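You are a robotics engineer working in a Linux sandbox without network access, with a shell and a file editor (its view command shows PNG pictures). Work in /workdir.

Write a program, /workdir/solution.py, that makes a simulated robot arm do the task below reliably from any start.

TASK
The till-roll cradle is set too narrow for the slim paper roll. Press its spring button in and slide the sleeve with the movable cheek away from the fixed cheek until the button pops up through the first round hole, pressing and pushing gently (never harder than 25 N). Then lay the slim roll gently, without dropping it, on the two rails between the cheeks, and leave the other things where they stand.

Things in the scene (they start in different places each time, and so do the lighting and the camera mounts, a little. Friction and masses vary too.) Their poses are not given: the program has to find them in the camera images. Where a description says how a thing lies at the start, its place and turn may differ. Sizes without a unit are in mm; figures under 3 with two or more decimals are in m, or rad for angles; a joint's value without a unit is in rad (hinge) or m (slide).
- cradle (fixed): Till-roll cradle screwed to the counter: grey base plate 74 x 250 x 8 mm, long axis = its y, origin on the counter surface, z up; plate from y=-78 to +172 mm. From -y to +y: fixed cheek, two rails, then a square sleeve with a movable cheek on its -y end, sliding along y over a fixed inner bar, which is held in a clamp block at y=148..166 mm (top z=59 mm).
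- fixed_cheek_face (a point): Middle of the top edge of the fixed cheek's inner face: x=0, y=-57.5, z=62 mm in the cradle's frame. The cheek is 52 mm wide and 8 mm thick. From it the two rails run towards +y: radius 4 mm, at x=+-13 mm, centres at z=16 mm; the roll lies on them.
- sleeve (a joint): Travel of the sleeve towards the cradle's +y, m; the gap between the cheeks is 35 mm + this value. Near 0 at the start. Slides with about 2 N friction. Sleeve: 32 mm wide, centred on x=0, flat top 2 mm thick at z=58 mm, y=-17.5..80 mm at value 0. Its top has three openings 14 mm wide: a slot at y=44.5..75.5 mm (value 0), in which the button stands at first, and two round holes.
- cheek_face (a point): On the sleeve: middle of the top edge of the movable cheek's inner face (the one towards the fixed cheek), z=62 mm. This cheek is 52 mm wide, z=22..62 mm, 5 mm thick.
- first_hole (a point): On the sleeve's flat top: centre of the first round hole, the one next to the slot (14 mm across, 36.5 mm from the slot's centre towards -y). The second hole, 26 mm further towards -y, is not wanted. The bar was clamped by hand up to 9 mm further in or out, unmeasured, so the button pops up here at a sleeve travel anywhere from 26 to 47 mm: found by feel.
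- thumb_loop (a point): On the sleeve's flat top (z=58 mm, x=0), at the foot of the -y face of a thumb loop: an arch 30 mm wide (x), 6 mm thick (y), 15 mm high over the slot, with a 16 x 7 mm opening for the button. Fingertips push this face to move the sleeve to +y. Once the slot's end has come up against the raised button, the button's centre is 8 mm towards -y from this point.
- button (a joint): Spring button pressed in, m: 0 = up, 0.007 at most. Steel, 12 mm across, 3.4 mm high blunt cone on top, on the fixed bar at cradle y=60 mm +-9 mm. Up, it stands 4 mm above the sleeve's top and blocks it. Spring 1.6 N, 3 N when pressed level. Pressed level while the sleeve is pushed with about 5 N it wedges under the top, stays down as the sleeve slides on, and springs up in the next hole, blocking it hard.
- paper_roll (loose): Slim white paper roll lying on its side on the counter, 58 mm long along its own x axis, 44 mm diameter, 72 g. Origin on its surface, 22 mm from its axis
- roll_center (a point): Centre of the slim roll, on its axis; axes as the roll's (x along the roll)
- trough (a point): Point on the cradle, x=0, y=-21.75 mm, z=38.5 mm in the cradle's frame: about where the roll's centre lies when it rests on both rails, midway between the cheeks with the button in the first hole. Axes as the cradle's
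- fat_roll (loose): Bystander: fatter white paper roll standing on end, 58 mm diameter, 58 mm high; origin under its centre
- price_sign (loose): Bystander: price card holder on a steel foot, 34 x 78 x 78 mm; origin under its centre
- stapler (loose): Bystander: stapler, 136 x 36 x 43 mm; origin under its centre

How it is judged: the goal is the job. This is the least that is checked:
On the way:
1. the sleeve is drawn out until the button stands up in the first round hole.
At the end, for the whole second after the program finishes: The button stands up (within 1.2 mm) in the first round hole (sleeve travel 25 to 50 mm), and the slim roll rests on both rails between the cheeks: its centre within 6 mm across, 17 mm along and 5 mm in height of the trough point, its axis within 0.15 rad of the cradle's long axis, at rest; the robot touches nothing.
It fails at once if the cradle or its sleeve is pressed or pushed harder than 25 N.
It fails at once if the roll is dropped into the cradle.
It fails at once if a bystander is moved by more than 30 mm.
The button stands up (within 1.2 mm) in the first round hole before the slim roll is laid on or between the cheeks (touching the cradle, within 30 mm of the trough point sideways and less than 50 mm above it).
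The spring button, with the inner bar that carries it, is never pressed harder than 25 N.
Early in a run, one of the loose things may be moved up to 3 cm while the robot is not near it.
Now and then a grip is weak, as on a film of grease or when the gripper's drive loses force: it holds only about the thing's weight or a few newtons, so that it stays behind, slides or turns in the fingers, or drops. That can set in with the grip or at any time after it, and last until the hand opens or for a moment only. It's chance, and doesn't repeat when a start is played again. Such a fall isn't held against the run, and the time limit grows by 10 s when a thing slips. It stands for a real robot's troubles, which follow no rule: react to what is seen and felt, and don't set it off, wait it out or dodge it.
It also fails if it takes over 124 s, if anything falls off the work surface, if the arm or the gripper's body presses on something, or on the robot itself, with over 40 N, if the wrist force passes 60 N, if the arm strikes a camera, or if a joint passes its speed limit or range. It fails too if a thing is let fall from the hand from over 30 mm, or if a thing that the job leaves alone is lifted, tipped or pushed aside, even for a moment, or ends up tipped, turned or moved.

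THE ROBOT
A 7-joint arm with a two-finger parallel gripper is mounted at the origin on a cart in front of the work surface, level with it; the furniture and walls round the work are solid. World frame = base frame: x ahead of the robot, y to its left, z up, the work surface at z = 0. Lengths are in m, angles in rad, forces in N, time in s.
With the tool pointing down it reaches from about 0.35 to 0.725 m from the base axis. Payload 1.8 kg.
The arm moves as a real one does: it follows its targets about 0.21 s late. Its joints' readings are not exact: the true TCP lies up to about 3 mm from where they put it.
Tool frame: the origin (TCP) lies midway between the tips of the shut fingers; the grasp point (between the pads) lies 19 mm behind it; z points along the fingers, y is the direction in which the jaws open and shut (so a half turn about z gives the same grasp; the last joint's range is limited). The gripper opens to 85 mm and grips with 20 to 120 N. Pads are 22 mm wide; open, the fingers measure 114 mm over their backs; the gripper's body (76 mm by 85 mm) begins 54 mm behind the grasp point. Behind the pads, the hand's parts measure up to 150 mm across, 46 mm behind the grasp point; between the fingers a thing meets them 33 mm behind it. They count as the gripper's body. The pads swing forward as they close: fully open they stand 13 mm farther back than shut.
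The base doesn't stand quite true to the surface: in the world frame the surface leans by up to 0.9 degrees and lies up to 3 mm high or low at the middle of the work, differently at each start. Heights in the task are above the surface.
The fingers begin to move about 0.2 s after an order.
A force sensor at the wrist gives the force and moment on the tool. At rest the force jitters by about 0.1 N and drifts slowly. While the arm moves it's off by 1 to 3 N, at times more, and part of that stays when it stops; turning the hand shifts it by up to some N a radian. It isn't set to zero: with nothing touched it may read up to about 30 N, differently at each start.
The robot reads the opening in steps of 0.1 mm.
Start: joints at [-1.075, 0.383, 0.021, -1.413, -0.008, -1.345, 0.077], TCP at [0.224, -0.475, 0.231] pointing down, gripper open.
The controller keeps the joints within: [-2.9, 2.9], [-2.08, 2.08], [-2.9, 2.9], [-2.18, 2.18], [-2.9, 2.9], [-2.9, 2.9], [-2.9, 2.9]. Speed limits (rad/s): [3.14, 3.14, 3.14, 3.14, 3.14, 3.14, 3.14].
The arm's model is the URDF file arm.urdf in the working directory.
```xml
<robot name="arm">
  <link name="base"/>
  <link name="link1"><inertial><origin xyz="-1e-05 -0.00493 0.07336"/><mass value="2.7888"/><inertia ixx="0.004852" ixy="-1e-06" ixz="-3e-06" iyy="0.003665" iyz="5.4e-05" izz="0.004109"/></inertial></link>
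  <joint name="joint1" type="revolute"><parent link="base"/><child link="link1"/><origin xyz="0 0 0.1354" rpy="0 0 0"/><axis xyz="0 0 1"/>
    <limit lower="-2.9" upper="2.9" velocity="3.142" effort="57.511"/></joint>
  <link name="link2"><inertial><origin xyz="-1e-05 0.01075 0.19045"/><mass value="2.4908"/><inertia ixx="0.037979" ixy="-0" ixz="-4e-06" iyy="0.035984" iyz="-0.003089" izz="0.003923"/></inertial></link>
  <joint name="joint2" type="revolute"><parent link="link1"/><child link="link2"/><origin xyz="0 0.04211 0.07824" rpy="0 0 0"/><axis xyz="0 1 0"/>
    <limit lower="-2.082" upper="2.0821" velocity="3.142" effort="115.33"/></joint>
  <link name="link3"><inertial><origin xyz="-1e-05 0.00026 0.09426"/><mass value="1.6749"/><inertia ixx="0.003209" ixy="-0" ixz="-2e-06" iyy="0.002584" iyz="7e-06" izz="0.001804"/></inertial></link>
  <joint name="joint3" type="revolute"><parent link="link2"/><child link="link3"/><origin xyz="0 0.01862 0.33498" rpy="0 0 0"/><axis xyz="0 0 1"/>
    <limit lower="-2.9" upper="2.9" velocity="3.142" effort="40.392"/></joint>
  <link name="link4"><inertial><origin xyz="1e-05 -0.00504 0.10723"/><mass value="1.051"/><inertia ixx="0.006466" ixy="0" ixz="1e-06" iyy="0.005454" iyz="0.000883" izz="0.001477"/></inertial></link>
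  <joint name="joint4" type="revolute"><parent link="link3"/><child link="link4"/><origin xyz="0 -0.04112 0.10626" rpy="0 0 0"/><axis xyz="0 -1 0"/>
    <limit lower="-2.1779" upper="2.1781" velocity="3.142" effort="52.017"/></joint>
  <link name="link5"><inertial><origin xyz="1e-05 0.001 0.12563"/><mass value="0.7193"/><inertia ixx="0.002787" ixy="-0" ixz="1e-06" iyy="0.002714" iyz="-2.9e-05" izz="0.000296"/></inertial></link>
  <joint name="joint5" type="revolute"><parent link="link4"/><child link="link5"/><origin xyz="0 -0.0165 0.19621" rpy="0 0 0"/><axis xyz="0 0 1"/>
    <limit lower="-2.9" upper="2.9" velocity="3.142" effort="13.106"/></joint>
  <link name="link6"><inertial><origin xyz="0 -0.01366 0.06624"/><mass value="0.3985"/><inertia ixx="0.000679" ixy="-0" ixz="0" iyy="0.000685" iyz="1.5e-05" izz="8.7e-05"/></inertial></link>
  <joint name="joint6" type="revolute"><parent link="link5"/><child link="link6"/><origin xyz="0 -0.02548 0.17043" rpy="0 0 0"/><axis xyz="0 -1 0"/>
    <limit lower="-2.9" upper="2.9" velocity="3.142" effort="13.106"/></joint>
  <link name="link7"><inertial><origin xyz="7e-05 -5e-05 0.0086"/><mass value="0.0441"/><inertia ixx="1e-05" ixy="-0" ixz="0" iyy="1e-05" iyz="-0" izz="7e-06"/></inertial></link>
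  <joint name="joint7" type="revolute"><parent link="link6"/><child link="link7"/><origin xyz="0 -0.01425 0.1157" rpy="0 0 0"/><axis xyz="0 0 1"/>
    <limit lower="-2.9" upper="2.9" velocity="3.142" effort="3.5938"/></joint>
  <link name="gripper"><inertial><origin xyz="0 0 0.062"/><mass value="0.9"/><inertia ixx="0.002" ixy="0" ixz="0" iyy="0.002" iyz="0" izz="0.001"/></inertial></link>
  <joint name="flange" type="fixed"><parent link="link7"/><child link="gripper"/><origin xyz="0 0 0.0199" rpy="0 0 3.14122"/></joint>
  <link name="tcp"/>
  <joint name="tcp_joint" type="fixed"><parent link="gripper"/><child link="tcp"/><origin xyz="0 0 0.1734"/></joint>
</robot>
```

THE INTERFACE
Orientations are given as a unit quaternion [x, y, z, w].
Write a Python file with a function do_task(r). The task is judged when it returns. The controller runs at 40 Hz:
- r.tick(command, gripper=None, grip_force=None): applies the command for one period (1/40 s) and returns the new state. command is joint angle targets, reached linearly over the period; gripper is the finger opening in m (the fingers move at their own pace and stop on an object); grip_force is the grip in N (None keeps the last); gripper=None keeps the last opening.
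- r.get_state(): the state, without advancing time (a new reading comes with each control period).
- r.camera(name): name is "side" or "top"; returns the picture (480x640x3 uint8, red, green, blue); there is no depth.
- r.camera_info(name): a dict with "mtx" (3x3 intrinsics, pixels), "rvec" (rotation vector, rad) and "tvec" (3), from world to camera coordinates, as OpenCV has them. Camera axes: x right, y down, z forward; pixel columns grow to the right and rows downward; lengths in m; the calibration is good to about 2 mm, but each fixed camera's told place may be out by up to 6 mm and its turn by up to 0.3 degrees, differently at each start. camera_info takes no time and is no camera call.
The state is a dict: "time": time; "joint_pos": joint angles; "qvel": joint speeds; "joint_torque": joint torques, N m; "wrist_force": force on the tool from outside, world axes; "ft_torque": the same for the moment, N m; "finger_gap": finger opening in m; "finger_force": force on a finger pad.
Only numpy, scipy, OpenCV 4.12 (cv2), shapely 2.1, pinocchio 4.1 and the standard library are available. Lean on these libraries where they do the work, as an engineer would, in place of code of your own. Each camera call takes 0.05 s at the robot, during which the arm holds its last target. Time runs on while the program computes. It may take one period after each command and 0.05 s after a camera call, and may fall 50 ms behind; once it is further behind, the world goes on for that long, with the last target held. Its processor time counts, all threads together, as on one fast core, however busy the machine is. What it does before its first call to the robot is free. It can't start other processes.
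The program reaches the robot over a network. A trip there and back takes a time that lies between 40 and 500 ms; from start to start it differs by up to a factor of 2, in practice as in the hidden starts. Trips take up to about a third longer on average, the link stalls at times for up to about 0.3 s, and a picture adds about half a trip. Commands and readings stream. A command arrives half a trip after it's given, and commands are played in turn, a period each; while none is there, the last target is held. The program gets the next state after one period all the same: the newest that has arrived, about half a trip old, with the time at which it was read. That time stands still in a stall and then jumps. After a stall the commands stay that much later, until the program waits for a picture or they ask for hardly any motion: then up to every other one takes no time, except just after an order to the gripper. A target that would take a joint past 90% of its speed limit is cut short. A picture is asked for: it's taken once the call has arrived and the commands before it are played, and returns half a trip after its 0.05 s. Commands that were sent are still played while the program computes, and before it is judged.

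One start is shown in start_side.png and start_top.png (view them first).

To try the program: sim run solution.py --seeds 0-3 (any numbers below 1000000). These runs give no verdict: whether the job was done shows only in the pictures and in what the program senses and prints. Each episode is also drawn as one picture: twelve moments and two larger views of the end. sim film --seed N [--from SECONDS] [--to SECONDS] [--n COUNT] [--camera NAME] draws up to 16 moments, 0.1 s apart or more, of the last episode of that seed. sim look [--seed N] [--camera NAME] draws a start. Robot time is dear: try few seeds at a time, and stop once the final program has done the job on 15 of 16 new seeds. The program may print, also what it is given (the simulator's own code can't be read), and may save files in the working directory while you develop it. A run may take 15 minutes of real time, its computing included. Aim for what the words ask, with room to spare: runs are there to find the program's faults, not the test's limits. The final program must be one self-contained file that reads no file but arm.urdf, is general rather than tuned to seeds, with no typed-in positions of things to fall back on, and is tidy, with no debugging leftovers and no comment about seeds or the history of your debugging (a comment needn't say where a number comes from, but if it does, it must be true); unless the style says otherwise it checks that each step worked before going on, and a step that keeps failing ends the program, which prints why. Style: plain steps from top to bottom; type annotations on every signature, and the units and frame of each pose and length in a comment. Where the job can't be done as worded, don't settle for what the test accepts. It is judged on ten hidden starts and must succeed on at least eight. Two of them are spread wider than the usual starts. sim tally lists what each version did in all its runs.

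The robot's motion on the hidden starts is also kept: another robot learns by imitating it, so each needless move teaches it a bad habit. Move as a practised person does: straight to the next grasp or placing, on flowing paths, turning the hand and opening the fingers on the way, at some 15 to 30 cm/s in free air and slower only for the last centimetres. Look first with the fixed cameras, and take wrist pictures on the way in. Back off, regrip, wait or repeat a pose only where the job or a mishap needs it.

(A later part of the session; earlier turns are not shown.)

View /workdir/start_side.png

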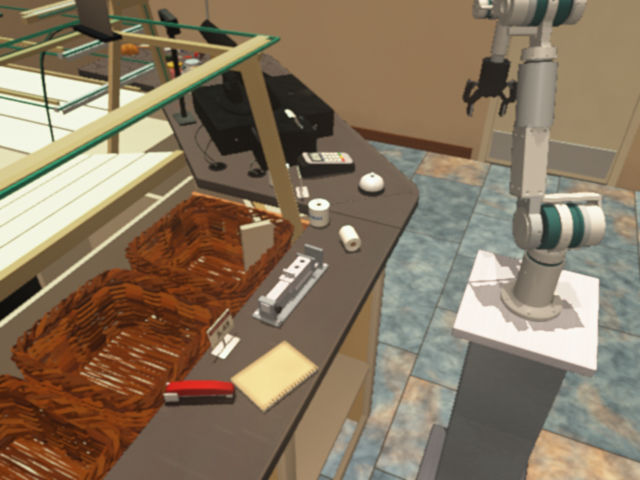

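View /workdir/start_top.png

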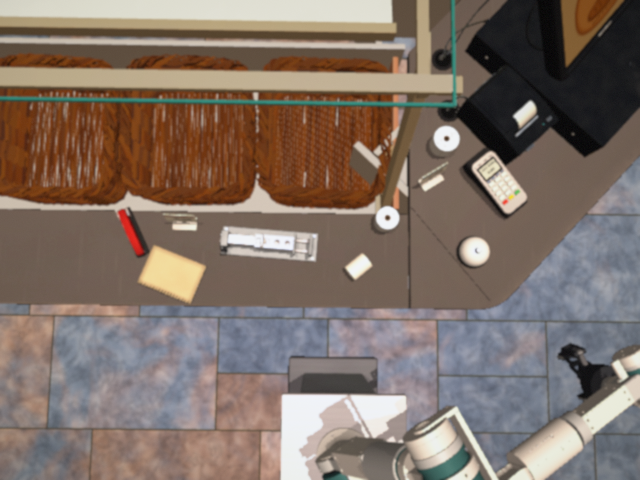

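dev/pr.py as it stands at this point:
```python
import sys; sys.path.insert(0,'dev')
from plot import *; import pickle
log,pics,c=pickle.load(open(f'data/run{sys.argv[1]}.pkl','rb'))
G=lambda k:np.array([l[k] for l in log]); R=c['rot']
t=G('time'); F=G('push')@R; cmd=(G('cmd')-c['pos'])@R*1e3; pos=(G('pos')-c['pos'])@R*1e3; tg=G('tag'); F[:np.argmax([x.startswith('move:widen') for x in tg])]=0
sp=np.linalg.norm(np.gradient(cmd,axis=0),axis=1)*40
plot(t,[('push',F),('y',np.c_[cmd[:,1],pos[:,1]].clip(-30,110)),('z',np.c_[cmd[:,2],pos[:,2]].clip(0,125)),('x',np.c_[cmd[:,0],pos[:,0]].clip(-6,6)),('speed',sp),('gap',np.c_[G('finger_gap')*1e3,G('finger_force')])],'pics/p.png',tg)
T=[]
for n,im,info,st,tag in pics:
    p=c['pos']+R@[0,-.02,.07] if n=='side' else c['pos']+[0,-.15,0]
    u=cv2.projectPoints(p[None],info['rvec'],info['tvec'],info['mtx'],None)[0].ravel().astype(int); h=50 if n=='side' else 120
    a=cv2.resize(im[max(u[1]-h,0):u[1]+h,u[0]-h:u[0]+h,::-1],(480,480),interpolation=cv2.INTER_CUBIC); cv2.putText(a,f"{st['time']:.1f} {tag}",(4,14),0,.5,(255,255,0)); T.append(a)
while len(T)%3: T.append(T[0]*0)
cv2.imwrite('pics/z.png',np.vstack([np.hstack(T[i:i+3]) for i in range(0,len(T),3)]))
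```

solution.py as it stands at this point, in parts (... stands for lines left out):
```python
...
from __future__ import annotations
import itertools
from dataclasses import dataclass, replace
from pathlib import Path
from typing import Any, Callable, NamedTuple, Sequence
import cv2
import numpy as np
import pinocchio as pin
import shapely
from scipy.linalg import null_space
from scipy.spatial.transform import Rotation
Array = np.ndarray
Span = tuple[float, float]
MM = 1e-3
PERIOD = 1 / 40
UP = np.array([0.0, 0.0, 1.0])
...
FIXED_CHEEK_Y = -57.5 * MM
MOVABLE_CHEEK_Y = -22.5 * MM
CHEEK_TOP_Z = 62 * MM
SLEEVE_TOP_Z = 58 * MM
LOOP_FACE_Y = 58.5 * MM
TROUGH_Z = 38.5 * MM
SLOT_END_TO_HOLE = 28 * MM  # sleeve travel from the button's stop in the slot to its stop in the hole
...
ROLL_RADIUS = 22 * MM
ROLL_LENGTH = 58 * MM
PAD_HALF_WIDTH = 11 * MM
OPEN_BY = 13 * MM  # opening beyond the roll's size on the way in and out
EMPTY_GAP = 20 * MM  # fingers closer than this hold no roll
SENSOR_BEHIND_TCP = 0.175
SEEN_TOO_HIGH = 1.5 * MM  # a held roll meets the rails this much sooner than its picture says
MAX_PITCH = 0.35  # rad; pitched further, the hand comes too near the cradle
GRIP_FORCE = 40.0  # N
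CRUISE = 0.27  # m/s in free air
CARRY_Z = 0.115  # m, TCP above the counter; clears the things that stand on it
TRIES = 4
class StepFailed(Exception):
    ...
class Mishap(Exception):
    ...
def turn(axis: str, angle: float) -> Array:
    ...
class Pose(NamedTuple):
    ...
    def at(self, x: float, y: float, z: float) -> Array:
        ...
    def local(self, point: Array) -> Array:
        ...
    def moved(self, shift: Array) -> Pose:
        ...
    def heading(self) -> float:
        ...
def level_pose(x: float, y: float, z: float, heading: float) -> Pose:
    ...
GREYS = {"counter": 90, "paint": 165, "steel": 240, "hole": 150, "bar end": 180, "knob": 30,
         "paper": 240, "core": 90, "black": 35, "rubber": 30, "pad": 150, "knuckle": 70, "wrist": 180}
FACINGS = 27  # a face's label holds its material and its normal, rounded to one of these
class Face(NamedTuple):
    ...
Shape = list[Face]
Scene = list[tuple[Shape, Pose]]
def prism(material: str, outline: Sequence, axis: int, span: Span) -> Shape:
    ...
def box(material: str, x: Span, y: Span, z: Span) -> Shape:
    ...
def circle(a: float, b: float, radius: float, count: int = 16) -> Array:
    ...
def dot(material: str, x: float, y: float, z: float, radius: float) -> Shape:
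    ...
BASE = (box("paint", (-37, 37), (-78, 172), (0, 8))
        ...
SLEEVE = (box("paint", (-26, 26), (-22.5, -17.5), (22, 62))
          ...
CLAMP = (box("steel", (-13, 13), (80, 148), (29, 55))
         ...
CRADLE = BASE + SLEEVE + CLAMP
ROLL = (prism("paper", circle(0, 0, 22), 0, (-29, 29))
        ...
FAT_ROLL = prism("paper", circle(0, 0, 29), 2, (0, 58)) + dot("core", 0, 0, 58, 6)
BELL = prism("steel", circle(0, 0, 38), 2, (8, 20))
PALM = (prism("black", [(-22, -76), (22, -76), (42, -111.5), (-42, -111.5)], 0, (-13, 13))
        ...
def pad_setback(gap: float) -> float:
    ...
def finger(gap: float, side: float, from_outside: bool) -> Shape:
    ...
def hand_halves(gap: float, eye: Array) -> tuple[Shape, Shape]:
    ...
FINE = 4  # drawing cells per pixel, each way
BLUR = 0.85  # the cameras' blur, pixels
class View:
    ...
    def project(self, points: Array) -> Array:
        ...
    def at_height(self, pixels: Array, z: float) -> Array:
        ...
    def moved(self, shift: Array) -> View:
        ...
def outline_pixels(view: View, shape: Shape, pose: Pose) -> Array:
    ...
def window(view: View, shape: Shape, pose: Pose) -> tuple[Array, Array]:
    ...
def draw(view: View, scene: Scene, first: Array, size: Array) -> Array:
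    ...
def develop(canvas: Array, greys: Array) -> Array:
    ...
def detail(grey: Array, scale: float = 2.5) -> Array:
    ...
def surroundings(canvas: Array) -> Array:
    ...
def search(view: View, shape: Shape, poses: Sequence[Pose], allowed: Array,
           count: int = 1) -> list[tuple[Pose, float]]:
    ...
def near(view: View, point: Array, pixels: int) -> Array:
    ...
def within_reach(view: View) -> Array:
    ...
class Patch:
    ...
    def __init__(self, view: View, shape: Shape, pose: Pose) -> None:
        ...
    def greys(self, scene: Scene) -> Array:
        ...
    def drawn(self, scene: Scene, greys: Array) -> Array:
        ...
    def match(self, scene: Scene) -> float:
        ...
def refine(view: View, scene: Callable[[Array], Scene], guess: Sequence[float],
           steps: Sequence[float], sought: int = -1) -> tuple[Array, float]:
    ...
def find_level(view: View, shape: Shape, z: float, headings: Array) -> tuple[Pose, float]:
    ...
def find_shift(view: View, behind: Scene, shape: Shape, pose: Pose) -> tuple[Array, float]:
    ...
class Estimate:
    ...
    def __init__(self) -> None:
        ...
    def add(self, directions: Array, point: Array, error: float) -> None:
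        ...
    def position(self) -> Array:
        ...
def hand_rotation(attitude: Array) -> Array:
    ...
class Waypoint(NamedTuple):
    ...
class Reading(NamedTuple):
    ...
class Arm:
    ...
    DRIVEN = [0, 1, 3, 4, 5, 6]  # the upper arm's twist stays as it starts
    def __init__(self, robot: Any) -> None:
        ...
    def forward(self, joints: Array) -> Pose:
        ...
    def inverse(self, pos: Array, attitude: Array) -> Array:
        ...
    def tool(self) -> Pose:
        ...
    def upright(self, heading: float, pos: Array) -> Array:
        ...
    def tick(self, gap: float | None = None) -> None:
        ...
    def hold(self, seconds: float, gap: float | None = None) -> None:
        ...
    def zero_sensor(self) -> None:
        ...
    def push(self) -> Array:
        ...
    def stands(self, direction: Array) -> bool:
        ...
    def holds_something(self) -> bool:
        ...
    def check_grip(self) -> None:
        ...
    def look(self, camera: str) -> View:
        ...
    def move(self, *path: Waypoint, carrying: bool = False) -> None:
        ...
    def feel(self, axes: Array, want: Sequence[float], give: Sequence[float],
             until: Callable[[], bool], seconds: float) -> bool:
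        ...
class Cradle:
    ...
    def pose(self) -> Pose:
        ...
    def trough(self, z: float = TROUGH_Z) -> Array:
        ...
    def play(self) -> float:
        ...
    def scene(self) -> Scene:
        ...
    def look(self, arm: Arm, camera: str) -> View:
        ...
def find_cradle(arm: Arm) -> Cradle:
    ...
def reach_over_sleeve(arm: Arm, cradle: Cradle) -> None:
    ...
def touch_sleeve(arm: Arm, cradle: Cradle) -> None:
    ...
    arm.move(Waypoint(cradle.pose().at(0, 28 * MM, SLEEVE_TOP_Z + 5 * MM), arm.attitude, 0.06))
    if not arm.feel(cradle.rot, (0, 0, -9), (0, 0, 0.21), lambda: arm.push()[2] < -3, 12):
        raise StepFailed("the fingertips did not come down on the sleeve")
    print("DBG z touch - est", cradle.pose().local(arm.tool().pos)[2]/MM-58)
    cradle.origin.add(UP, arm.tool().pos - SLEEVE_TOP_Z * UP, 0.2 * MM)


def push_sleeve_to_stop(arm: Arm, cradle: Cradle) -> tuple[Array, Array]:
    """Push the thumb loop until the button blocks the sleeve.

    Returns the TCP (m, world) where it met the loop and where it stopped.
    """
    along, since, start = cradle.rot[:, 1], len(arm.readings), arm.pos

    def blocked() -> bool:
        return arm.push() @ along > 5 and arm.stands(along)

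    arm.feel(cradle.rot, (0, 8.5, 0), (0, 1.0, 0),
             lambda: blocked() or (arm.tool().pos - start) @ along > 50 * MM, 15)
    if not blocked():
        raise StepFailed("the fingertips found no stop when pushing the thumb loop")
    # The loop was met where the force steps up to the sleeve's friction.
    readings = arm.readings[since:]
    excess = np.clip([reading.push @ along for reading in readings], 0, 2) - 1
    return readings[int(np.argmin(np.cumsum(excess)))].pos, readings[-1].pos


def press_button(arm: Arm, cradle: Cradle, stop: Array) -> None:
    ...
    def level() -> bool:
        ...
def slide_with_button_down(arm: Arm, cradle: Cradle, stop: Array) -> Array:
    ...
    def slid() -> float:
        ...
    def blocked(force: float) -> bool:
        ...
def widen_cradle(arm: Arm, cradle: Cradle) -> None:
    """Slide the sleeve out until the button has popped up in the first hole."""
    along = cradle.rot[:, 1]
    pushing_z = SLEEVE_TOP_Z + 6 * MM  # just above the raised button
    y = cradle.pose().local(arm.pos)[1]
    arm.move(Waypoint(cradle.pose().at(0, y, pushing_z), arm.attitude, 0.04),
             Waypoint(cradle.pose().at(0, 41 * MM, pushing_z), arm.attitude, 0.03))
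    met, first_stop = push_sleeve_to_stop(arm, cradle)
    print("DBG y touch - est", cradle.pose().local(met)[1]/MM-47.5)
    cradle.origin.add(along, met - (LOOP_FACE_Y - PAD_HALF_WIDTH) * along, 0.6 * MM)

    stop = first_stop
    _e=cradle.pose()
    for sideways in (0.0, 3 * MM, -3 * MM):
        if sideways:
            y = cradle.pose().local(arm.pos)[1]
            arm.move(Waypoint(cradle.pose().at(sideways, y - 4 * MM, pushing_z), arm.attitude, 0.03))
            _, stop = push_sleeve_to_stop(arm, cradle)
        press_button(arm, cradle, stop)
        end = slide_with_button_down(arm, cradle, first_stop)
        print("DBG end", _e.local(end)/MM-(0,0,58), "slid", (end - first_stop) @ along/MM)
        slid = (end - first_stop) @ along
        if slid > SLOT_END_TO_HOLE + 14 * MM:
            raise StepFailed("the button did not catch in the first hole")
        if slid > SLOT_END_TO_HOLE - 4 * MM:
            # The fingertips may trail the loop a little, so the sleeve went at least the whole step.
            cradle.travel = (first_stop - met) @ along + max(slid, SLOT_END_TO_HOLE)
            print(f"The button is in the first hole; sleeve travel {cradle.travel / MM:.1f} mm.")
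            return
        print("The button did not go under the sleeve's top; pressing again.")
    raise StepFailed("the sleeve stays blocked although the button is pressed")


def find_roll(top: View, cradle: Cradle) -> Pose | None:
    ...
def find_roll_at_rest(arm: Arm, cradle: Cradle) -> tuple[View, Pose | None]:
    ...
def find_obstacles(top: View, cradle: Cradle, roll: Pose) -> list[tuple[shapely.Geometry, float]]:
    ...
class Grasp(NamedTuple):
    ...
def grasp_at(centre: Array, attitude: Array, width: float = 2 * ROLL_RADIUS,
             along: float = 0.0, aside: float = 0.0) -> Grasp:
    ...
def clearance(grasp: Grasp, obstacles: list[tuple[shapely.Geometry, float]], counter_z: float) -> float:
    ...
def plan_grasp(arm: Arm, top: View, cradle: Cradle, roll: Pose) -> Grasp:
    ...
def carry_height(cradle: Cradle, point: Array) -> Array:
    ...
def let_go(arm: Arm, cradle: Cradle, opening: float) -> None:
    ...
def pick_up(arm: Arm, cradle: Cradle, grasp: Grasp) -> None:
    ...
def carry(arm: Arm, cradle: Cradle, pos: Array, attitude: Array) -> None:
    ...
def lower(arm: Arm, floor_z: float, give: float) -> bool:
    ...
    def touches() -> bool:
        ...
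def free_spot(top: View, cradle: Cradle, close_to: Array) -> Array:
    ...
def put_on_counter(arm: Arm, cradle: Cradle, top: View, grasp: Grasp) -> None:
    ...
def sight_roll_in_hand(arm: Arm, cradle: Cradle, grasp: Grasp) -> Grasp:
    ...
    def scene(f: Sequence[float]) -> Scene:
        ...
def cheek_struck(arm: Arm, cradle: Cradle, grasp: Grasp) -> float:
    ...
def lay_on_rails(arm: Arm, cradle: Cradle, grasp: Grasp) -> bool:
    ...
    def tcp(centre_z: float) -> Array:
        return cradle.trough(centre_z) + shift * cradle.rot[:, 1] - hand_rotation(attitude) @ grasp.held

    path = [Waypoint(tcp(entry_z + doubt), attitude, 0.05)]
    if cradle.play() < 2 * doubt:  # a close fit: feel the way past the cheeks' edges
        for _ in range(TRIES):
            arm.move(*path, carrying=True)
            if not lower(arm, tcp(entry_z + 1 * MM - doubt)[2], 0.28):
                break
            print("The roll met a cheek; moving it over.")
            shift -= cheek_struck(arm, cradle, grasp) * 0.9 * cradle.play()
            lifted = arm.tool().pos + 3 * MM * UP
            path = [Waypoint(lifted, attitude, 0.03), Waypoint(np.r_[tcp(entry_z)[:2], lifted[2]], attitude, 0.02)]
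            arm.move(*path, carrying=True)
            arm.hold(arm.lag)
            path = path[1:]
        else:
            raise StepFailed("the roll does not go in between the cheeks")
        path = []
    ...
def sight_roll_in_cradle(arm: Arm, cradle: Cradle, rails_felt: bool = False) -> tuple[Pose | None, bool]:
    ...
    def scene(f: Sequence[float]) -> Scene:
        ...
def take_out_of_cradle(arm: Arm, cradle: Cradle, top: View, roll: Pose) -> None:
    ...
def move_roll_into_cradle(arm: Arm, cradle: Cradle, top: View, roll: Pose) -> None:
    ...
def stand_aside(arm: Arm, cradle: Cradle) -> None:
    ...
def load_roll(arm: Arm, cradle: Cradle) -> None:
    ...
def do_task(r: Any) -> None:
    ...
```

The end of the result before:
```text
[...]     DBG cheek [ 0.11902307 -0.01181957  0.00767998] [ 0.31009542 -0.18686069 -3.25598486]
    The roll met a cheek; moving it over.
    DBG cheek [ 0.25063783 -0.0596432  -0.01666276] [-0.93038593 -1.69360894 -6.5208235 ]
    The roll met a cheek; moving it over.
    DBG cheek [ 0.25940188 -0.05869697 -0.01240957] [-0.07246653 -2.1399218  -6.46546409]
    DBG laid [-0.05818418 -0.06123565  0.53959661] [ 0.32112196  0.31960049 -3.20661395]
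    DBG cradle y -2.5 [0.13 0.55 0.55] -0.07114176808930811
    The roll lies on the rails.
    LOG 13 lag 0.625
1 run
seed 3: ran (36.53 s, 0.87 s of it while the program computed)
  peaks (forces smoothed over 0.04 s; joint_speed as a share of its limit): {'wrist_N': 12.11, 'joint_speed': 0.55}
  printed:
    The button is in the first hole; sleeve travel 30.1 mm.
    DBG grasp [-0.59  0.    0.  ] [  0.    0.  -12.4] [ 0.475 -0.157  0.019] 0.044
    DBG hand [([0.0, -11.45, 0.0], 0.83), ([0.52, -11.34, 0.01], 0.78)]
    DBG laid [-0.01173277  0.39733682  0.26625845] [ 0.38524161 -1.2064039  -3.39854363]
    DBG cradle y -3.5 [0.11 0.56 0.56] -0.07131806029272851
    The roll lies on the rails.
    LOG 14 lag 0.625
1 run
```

```bash
cd /workdir; python dev/pr.py 13
```

View /workdir/pics/p.png

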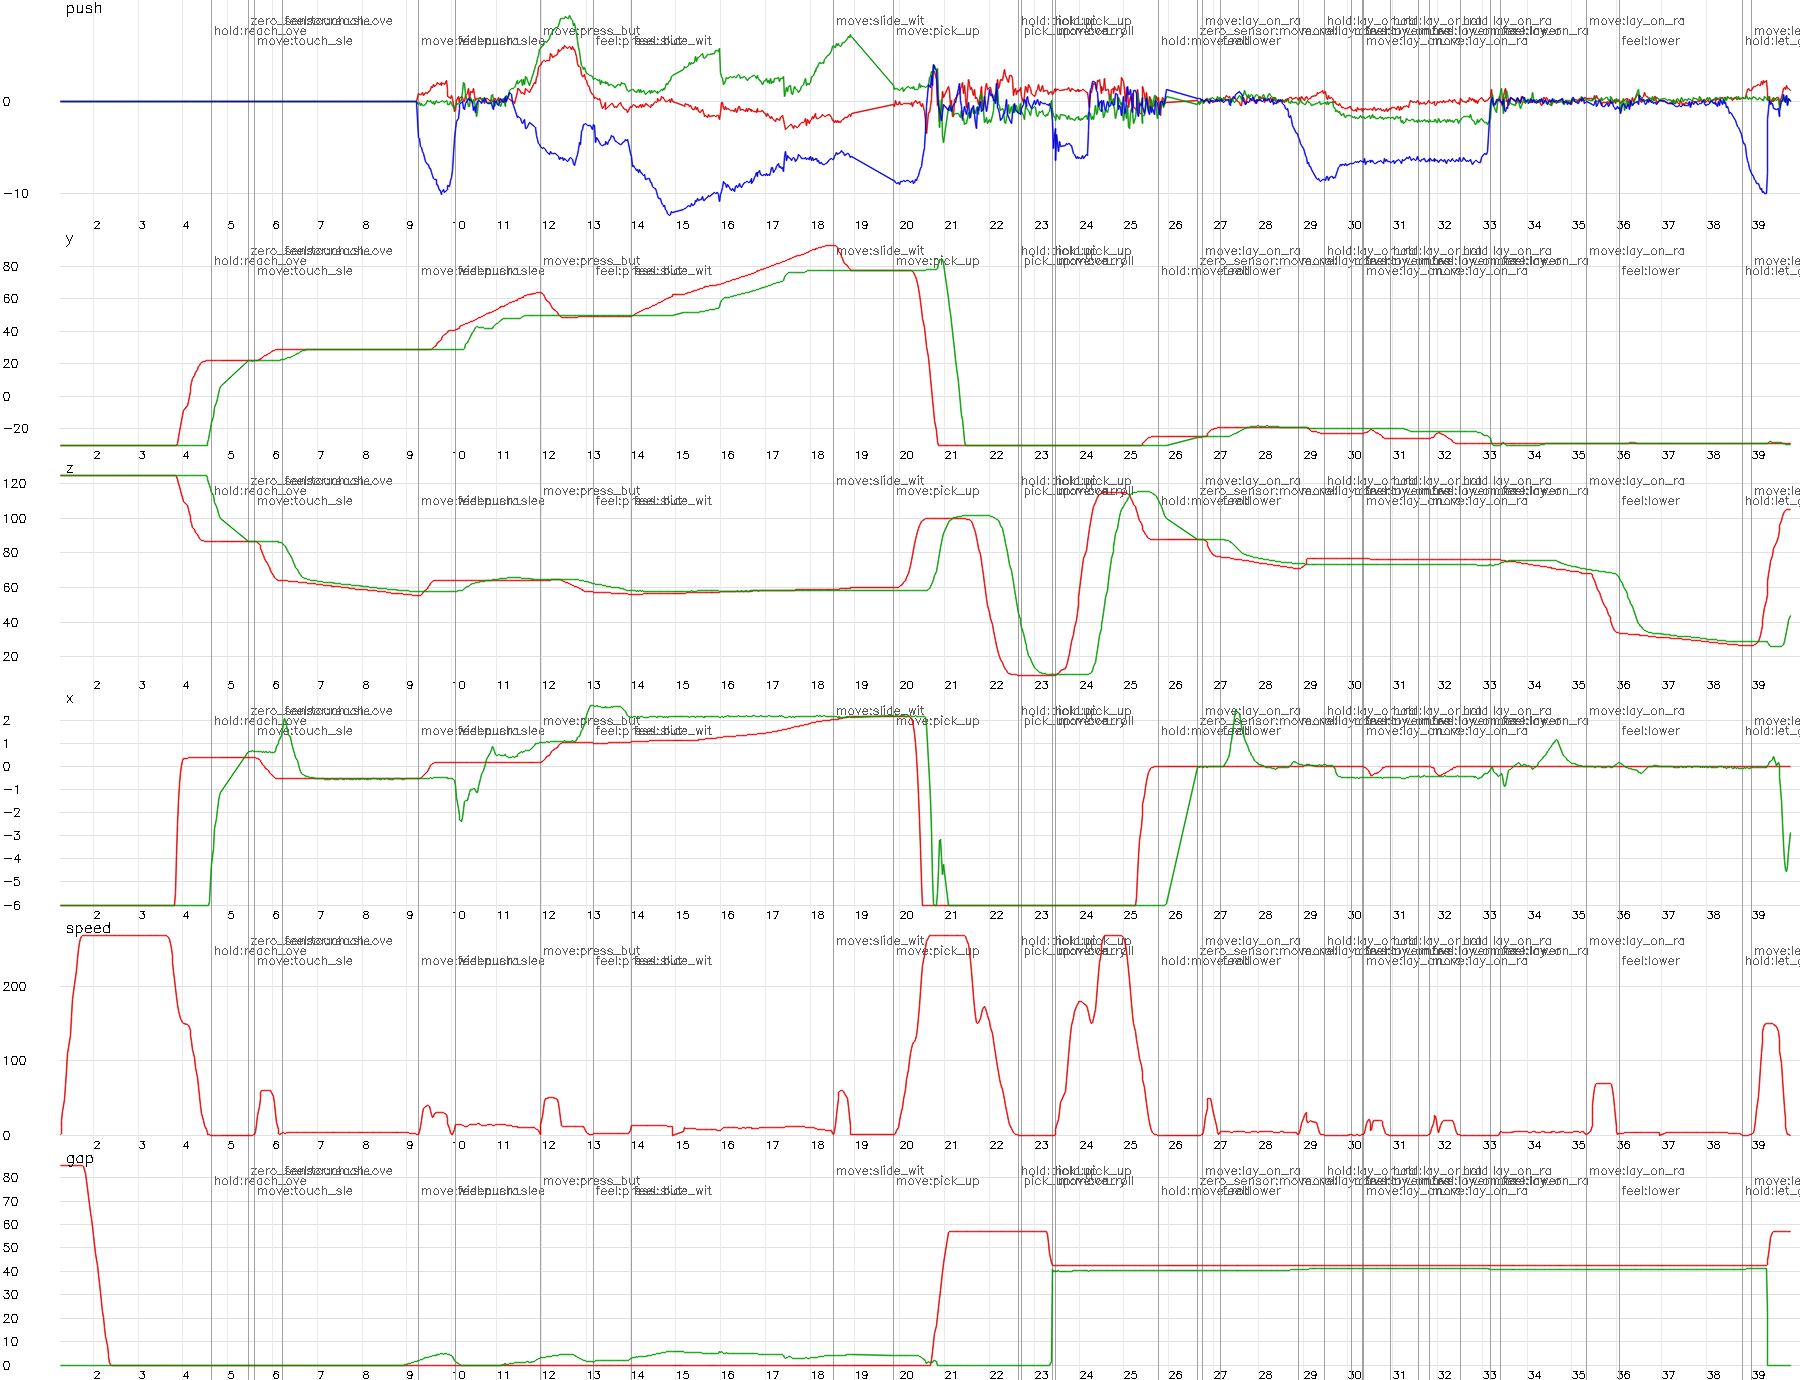

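```bash
cd /workdir; python - <<'E'
s=open('solution.py').read()
a=s.index('            lifted = arm.tool().pos + 3'); b=s.index('        else:\n            raise StepFailed("the roll does not go')
s=s[:a]+'''            lifted = arm.tool().pos + LIFT_OFF * UP
            arm.move(Waypoint(lifted, attitude, 0.05), Waypoint(np.r_[tcp(entry_z)[:2], lifted[2]], attitude, 0.02))
            path = [Waypoint(np.r_[arm.pos[:2], lifted[2] - LIFT_OFF + 2 * MM], attitude, 0.015)]
'''+s[b:]
s=s.replace("TRIES = 4\n","LIFT_OFF = 10 * MM  # it takes this much of a lift for the sticky joints to end a contact\nTRIES = 4\n")
a=s.index('def push_sleeve_to_stop'); b=s.index('    def blocked() -> bool:\n        return arm.push() @ along > 5 and')
s=s[:a]+'''def push_sleeve_to_stop(arm: Arm, cradle: Cradle, x: float, y: float) -> tuple[Array, Array]:
    """Lift off, and from x, y (m, cradle frame) push the thumb loop until the button blocks the sleeve.

    Returns the TCP (m, world) where it met the loop and where it stopped.
    """
    pose, along = cradle.pose(), cradle.rot[:, 1]
    start = pose.at(x, y, SLEEVE_TOP_Z + 7 * MM)  # above the raised button, well below the loop's top
    arm.move(Waypoint(np.r_[arm.pos[:2], pose.pos[2] + SLEEVE_TOP_Z + LIFT_OFF], arm.attitude, 0.05),
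             Waypoint(start, arm.attitude, 0.025))
    since = len(arm.readings)

'''+s[b:]
a=s.index('    along = cradle.rot[:, 1]\n    pushing_z'); b=s.index('        press_button(arm, cradle, stop)')
s=s[:a]+'''    along = cradle.rot[:, 1]
    meeting_y = LOOP_FACE_Y - PAD_HALF_WIDTH  # m, cradle frame: the TCP as the pads meet the loop
    met, first_stop = push_sleeve_to_stop(arm, cradle, 0.0, meeting_y - 7 * MM)
    print("DBG y touch - est", cradle.pose().local(met)[1]/MM-47.5)
    if abs(cradle.pose().local(met)[1] - meeting_y) < 7 * MM:
        cradle.origin.add(along, met - meeting_y * along, 0.6 * MM)

    stop = first_stop
    for sideways in (0.0, 3 * MM, -3 * MM):
        if sideways:
            _, stop = push_sleeve_to_stop(arm, cradle, sideways, cradle.pose().local(arm.pos)[1] - 5 * MM)
'''+s[b:]
s=s.replace('''        print("DBG end", _e.local(end)/MM-(0,0,58), "slid", (end - first_stop) @ along/MM)
''','''        print("DBG slid", (end - first_stop) @ along/MM)
''')
s=s.replace("cradle.travel = (first_stop - met) @ along + max(slid, SLOT_END_TO_HOLE)","cradle.travel = cradle.pose().local(first_stop)[1] - meeting_y + max(slid, SLOT_END_TO_HOLE)")
s=s.replace("met - meeting_y * along, 0.6 * MM","met - meeting_y * along, 0.4 * MM")
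open('solution.py','w').write(s)
E
F="drawn\|touch\|DBG slid"
(echo "OFF=6.5"; cat dev/h_off.tmpl) > dev/h.py; python dev/wrap.py dev/h.py; sim run dev/run.py --seeds 3 | grep -v "$F"
sed "s/COND/'carry' in names and arm.pos[2]>0.02/" dev/h_drop.tmpl > dev/h.py; python dev/wrap.py dev/h.py; sim run dev/run.py --seeds 9 | grep -v "$F"
sed "s/COND/'carry' in names and keep['c'].pose().local(arm.pos)[1]>-0.075/" dev/h_drop.tmpl > dev/h.py; python dev/wrap.py dev/h.py; sim run dev/run.py --seeds 10,12 | grep -v "$F"
sed "s/COND/'lay_on_rails' in names/" dev/h_drop.tmpl > dev/h.py; python dev/wrap.py dev/h.py; sim run dev/run.py --seeds 13 | grep -v "$F"
```

```text
seed 3: ran (49.87 s, 1.32 s of it while the program computed)
  peaks (forces smoothed over 0.04 s; joint_speed as a share of its limit): {'wrist_N': 12.25, 'joint_speed': 0.54}
  printed:
    The button is in the first hole; sleeve travel 30.2 mm.
    DBG grasp [-0.6  0.   0. ] [  0.    0.  -12.4] [ 0.475 -0.157  0.019] 0.044
    Mishap: the roll slipped out of the fingers.
    DBG grasp [-0.59  0.    0.  ] [  0.    0.  -12.4] [ 0.472 -0.157  0.019] 0.044
    DBG hand [([0.0, -11.74, 0.0], 0.77), ([1.43, -11.54, 0.02], 0.73)]
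    The roll met a cheek; moving it over.
    DBG cheek [ 0.08735626 -0.00486299  0.00333516] [ 0.35874182 -0.32953448 -3.25746497]
    The roll met a cheek; moving it over.
    DBG cheek [ 0.1015322  -0.10041819  0.00303228] [ 0.87988585  0.19158671 -3.06126639]
    DBG laid [-0.09825864 -0.20259417  0.62005112] [ 0.67118755  0.08529155 -3.07253758]
    DBG cradle y 0.5 [0.01 0.58 0.55] 0.7003546271794368
    The roll lies on the rails.
    LOG 15 lag 0.65
1 run
seed 9: ran (42.03 s, 1.38 s of it while the program computed)
  peaks (forces smoothed over 0.04 s; joint_speed as a share of its limit): {'wrist_N': 11.61, 'joint_speed': 0.35}
  printed:
    The button is in the first hole; sleeve travel 45.6 mm.
    DBG grasp [-0.72  0.    0.  ] [  0.    0.  -12.4] [ 0.61  -0.264  0.02 ] 0.044
    FORCED DROP at 23.5667 [ 0.06408485 -0.35378641  0.02223069]
    Mishap: the roll slipped out of the fingers.
    DBG grasp [-0.72  0.    0.  ] [  0.    0.  -12.4] [ 0.602 -0.261  0.02 ] 0.044
    DBG hand [([0.0, -14.73, 0.0], 0.9), ([-2.92, -16.94, 0.01], 0.85)]
    DBG laid [0.19753874 0.08787185 0.99035555] [ 1.01609996 -0.29681453 -3.4650129 ]
    DBG cradle y -0.4 [0.36 0.8  0.76] 0.498856626050059
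    The roll lies on the rails.
    LOG 16 lag 0.625
1 run
seed 10: ran (38.85 s, 3.79 s of it while the program computed)
  peaks (forces smoothed over 0.04 s; joint_speed as a share of its limit): {'wrist_N': 12.07, 'joint_speed': 0.54}
  printed:
    The button is in the first hole; sleeve travel 38.7 mm.
    DBG grasp [-0.68  0.    0.  ] [  0.    0.  -12.4] [ 0.559 -0.127  0.023] 0.044
    FORCED DROP at 23.4 [ 0.00022519 -0.06942826  0.11423369]
    Mishap: the roll slipped out of the fingers.
    DBG cradle y 18.0 [0.88 0.75 0.82] -0.2491492465603012
    Mishap: the roll is not to be seen.
    DBG cradle y 16.1 [0.88 0.74 0.82] -0.3200494810025121
    Mishap: the roll is not to be seen.
    DBG cradle y 15.8 [0.88 0.74 0.82] -0.30990496994346856
    Mishap: the roll is not to be seen.
    DBG cradle y 17.7 [0.88 0.74 0.81] -0.3338063697615542
    Mishap: the roll is not to be seen.
    Stopped: the roll could not be brought onto the rails.
    LOG 17 lag 0.5875000000000001
seed 12: ran (46.62 s, 3.8 s of it while the program computed)
  peaks (forces smoothed over 0.04 s; joint_speed as a share of its limit): {'wrist_N': 13.39, 'joint_speed': 0.3}
  printed:
    The button is in the first hole; sleeve travel 32.6 mm.
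    DBG grasp [-1.39 -0.15  0.  ] [  0.    0.  -11.4] [ 0.602 -0.3    0.022] 0.044
    FORCED DROP at 28.425 [ 0.02610957 -0.0699394   0.11438341]
    Mishap: the roll slipped out of the fingers.
    DBG cradle y 8.7 [0.62 0.68 0.71] -0.995898786279538
    Mishap: the roll is not to be seen.
    DBG cradle y 9.6 [0.62 0.68 0.72] -0.9948477548447987
    Mishap: the roll is not to be seen.
    DBG cradle y 9.8 [0.62 0.68 0.72] -0.9954251020200491
    Mishap: the roll is not to be seen.
    DBG cradle y 8.8 [0.62 0.68 0.71] -0.9949689671759134
    Mishap: the roll is not to be seen.
    Stopped: the roll could not be brought onto the rails.
    LOG 18 lag 0.7000000000000001
2 run
seed 13: ran (61.33 s, 3.52 s of it while the program computed)
  peaks (forces smoothed over 0.04 s; joint_speed as a share of its limit): {'wrist_N': 15.19, 'joint_speed': 0.39}
  printed:
    The button is in the first hole; sleeve travel 45.1 mm.
    DBG grasp [-0.66  0.    0.  ] [  0.    0.  -12.4] [ 0.624 -0.319  0.021] 0.044
    Mishap: the roll slipped out of the fingers.
    DBG grasp [-0.66  0.    0.  ] [  0.    0.  -12.4] [ 0.623 -0.321  0.021] 0.044
    DBG hand [([0.0, -10.93, 0.0], 0.94), ([-2.02, -11.87, -0.04], 0.89)]
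    FORCED DROP at 45.2917 [ 1.40695975e-18 -1.74635331e-02  8.75576021e-02]
    Mishap: the roll slipped out of the fingers.
    DBG cradle y 2.6 [0.9  0.67 0.75] -0.7250730838660577
    Mishap: the roll is not to be seen.
    DBG cradle y 6.5 [0.9  0.67 0.76] -0.6773896474009026
    Mishap: the roll is not to be seen.
    DBG cradle y 2.6 [0.9  0.67 0.75] -0.695272949182477
    Mishap: the roll is not to be seen.
    Stopped: the roll could not be brought onto the rails.
    LOG 19 lag 0.8500000000000001
1 run
```

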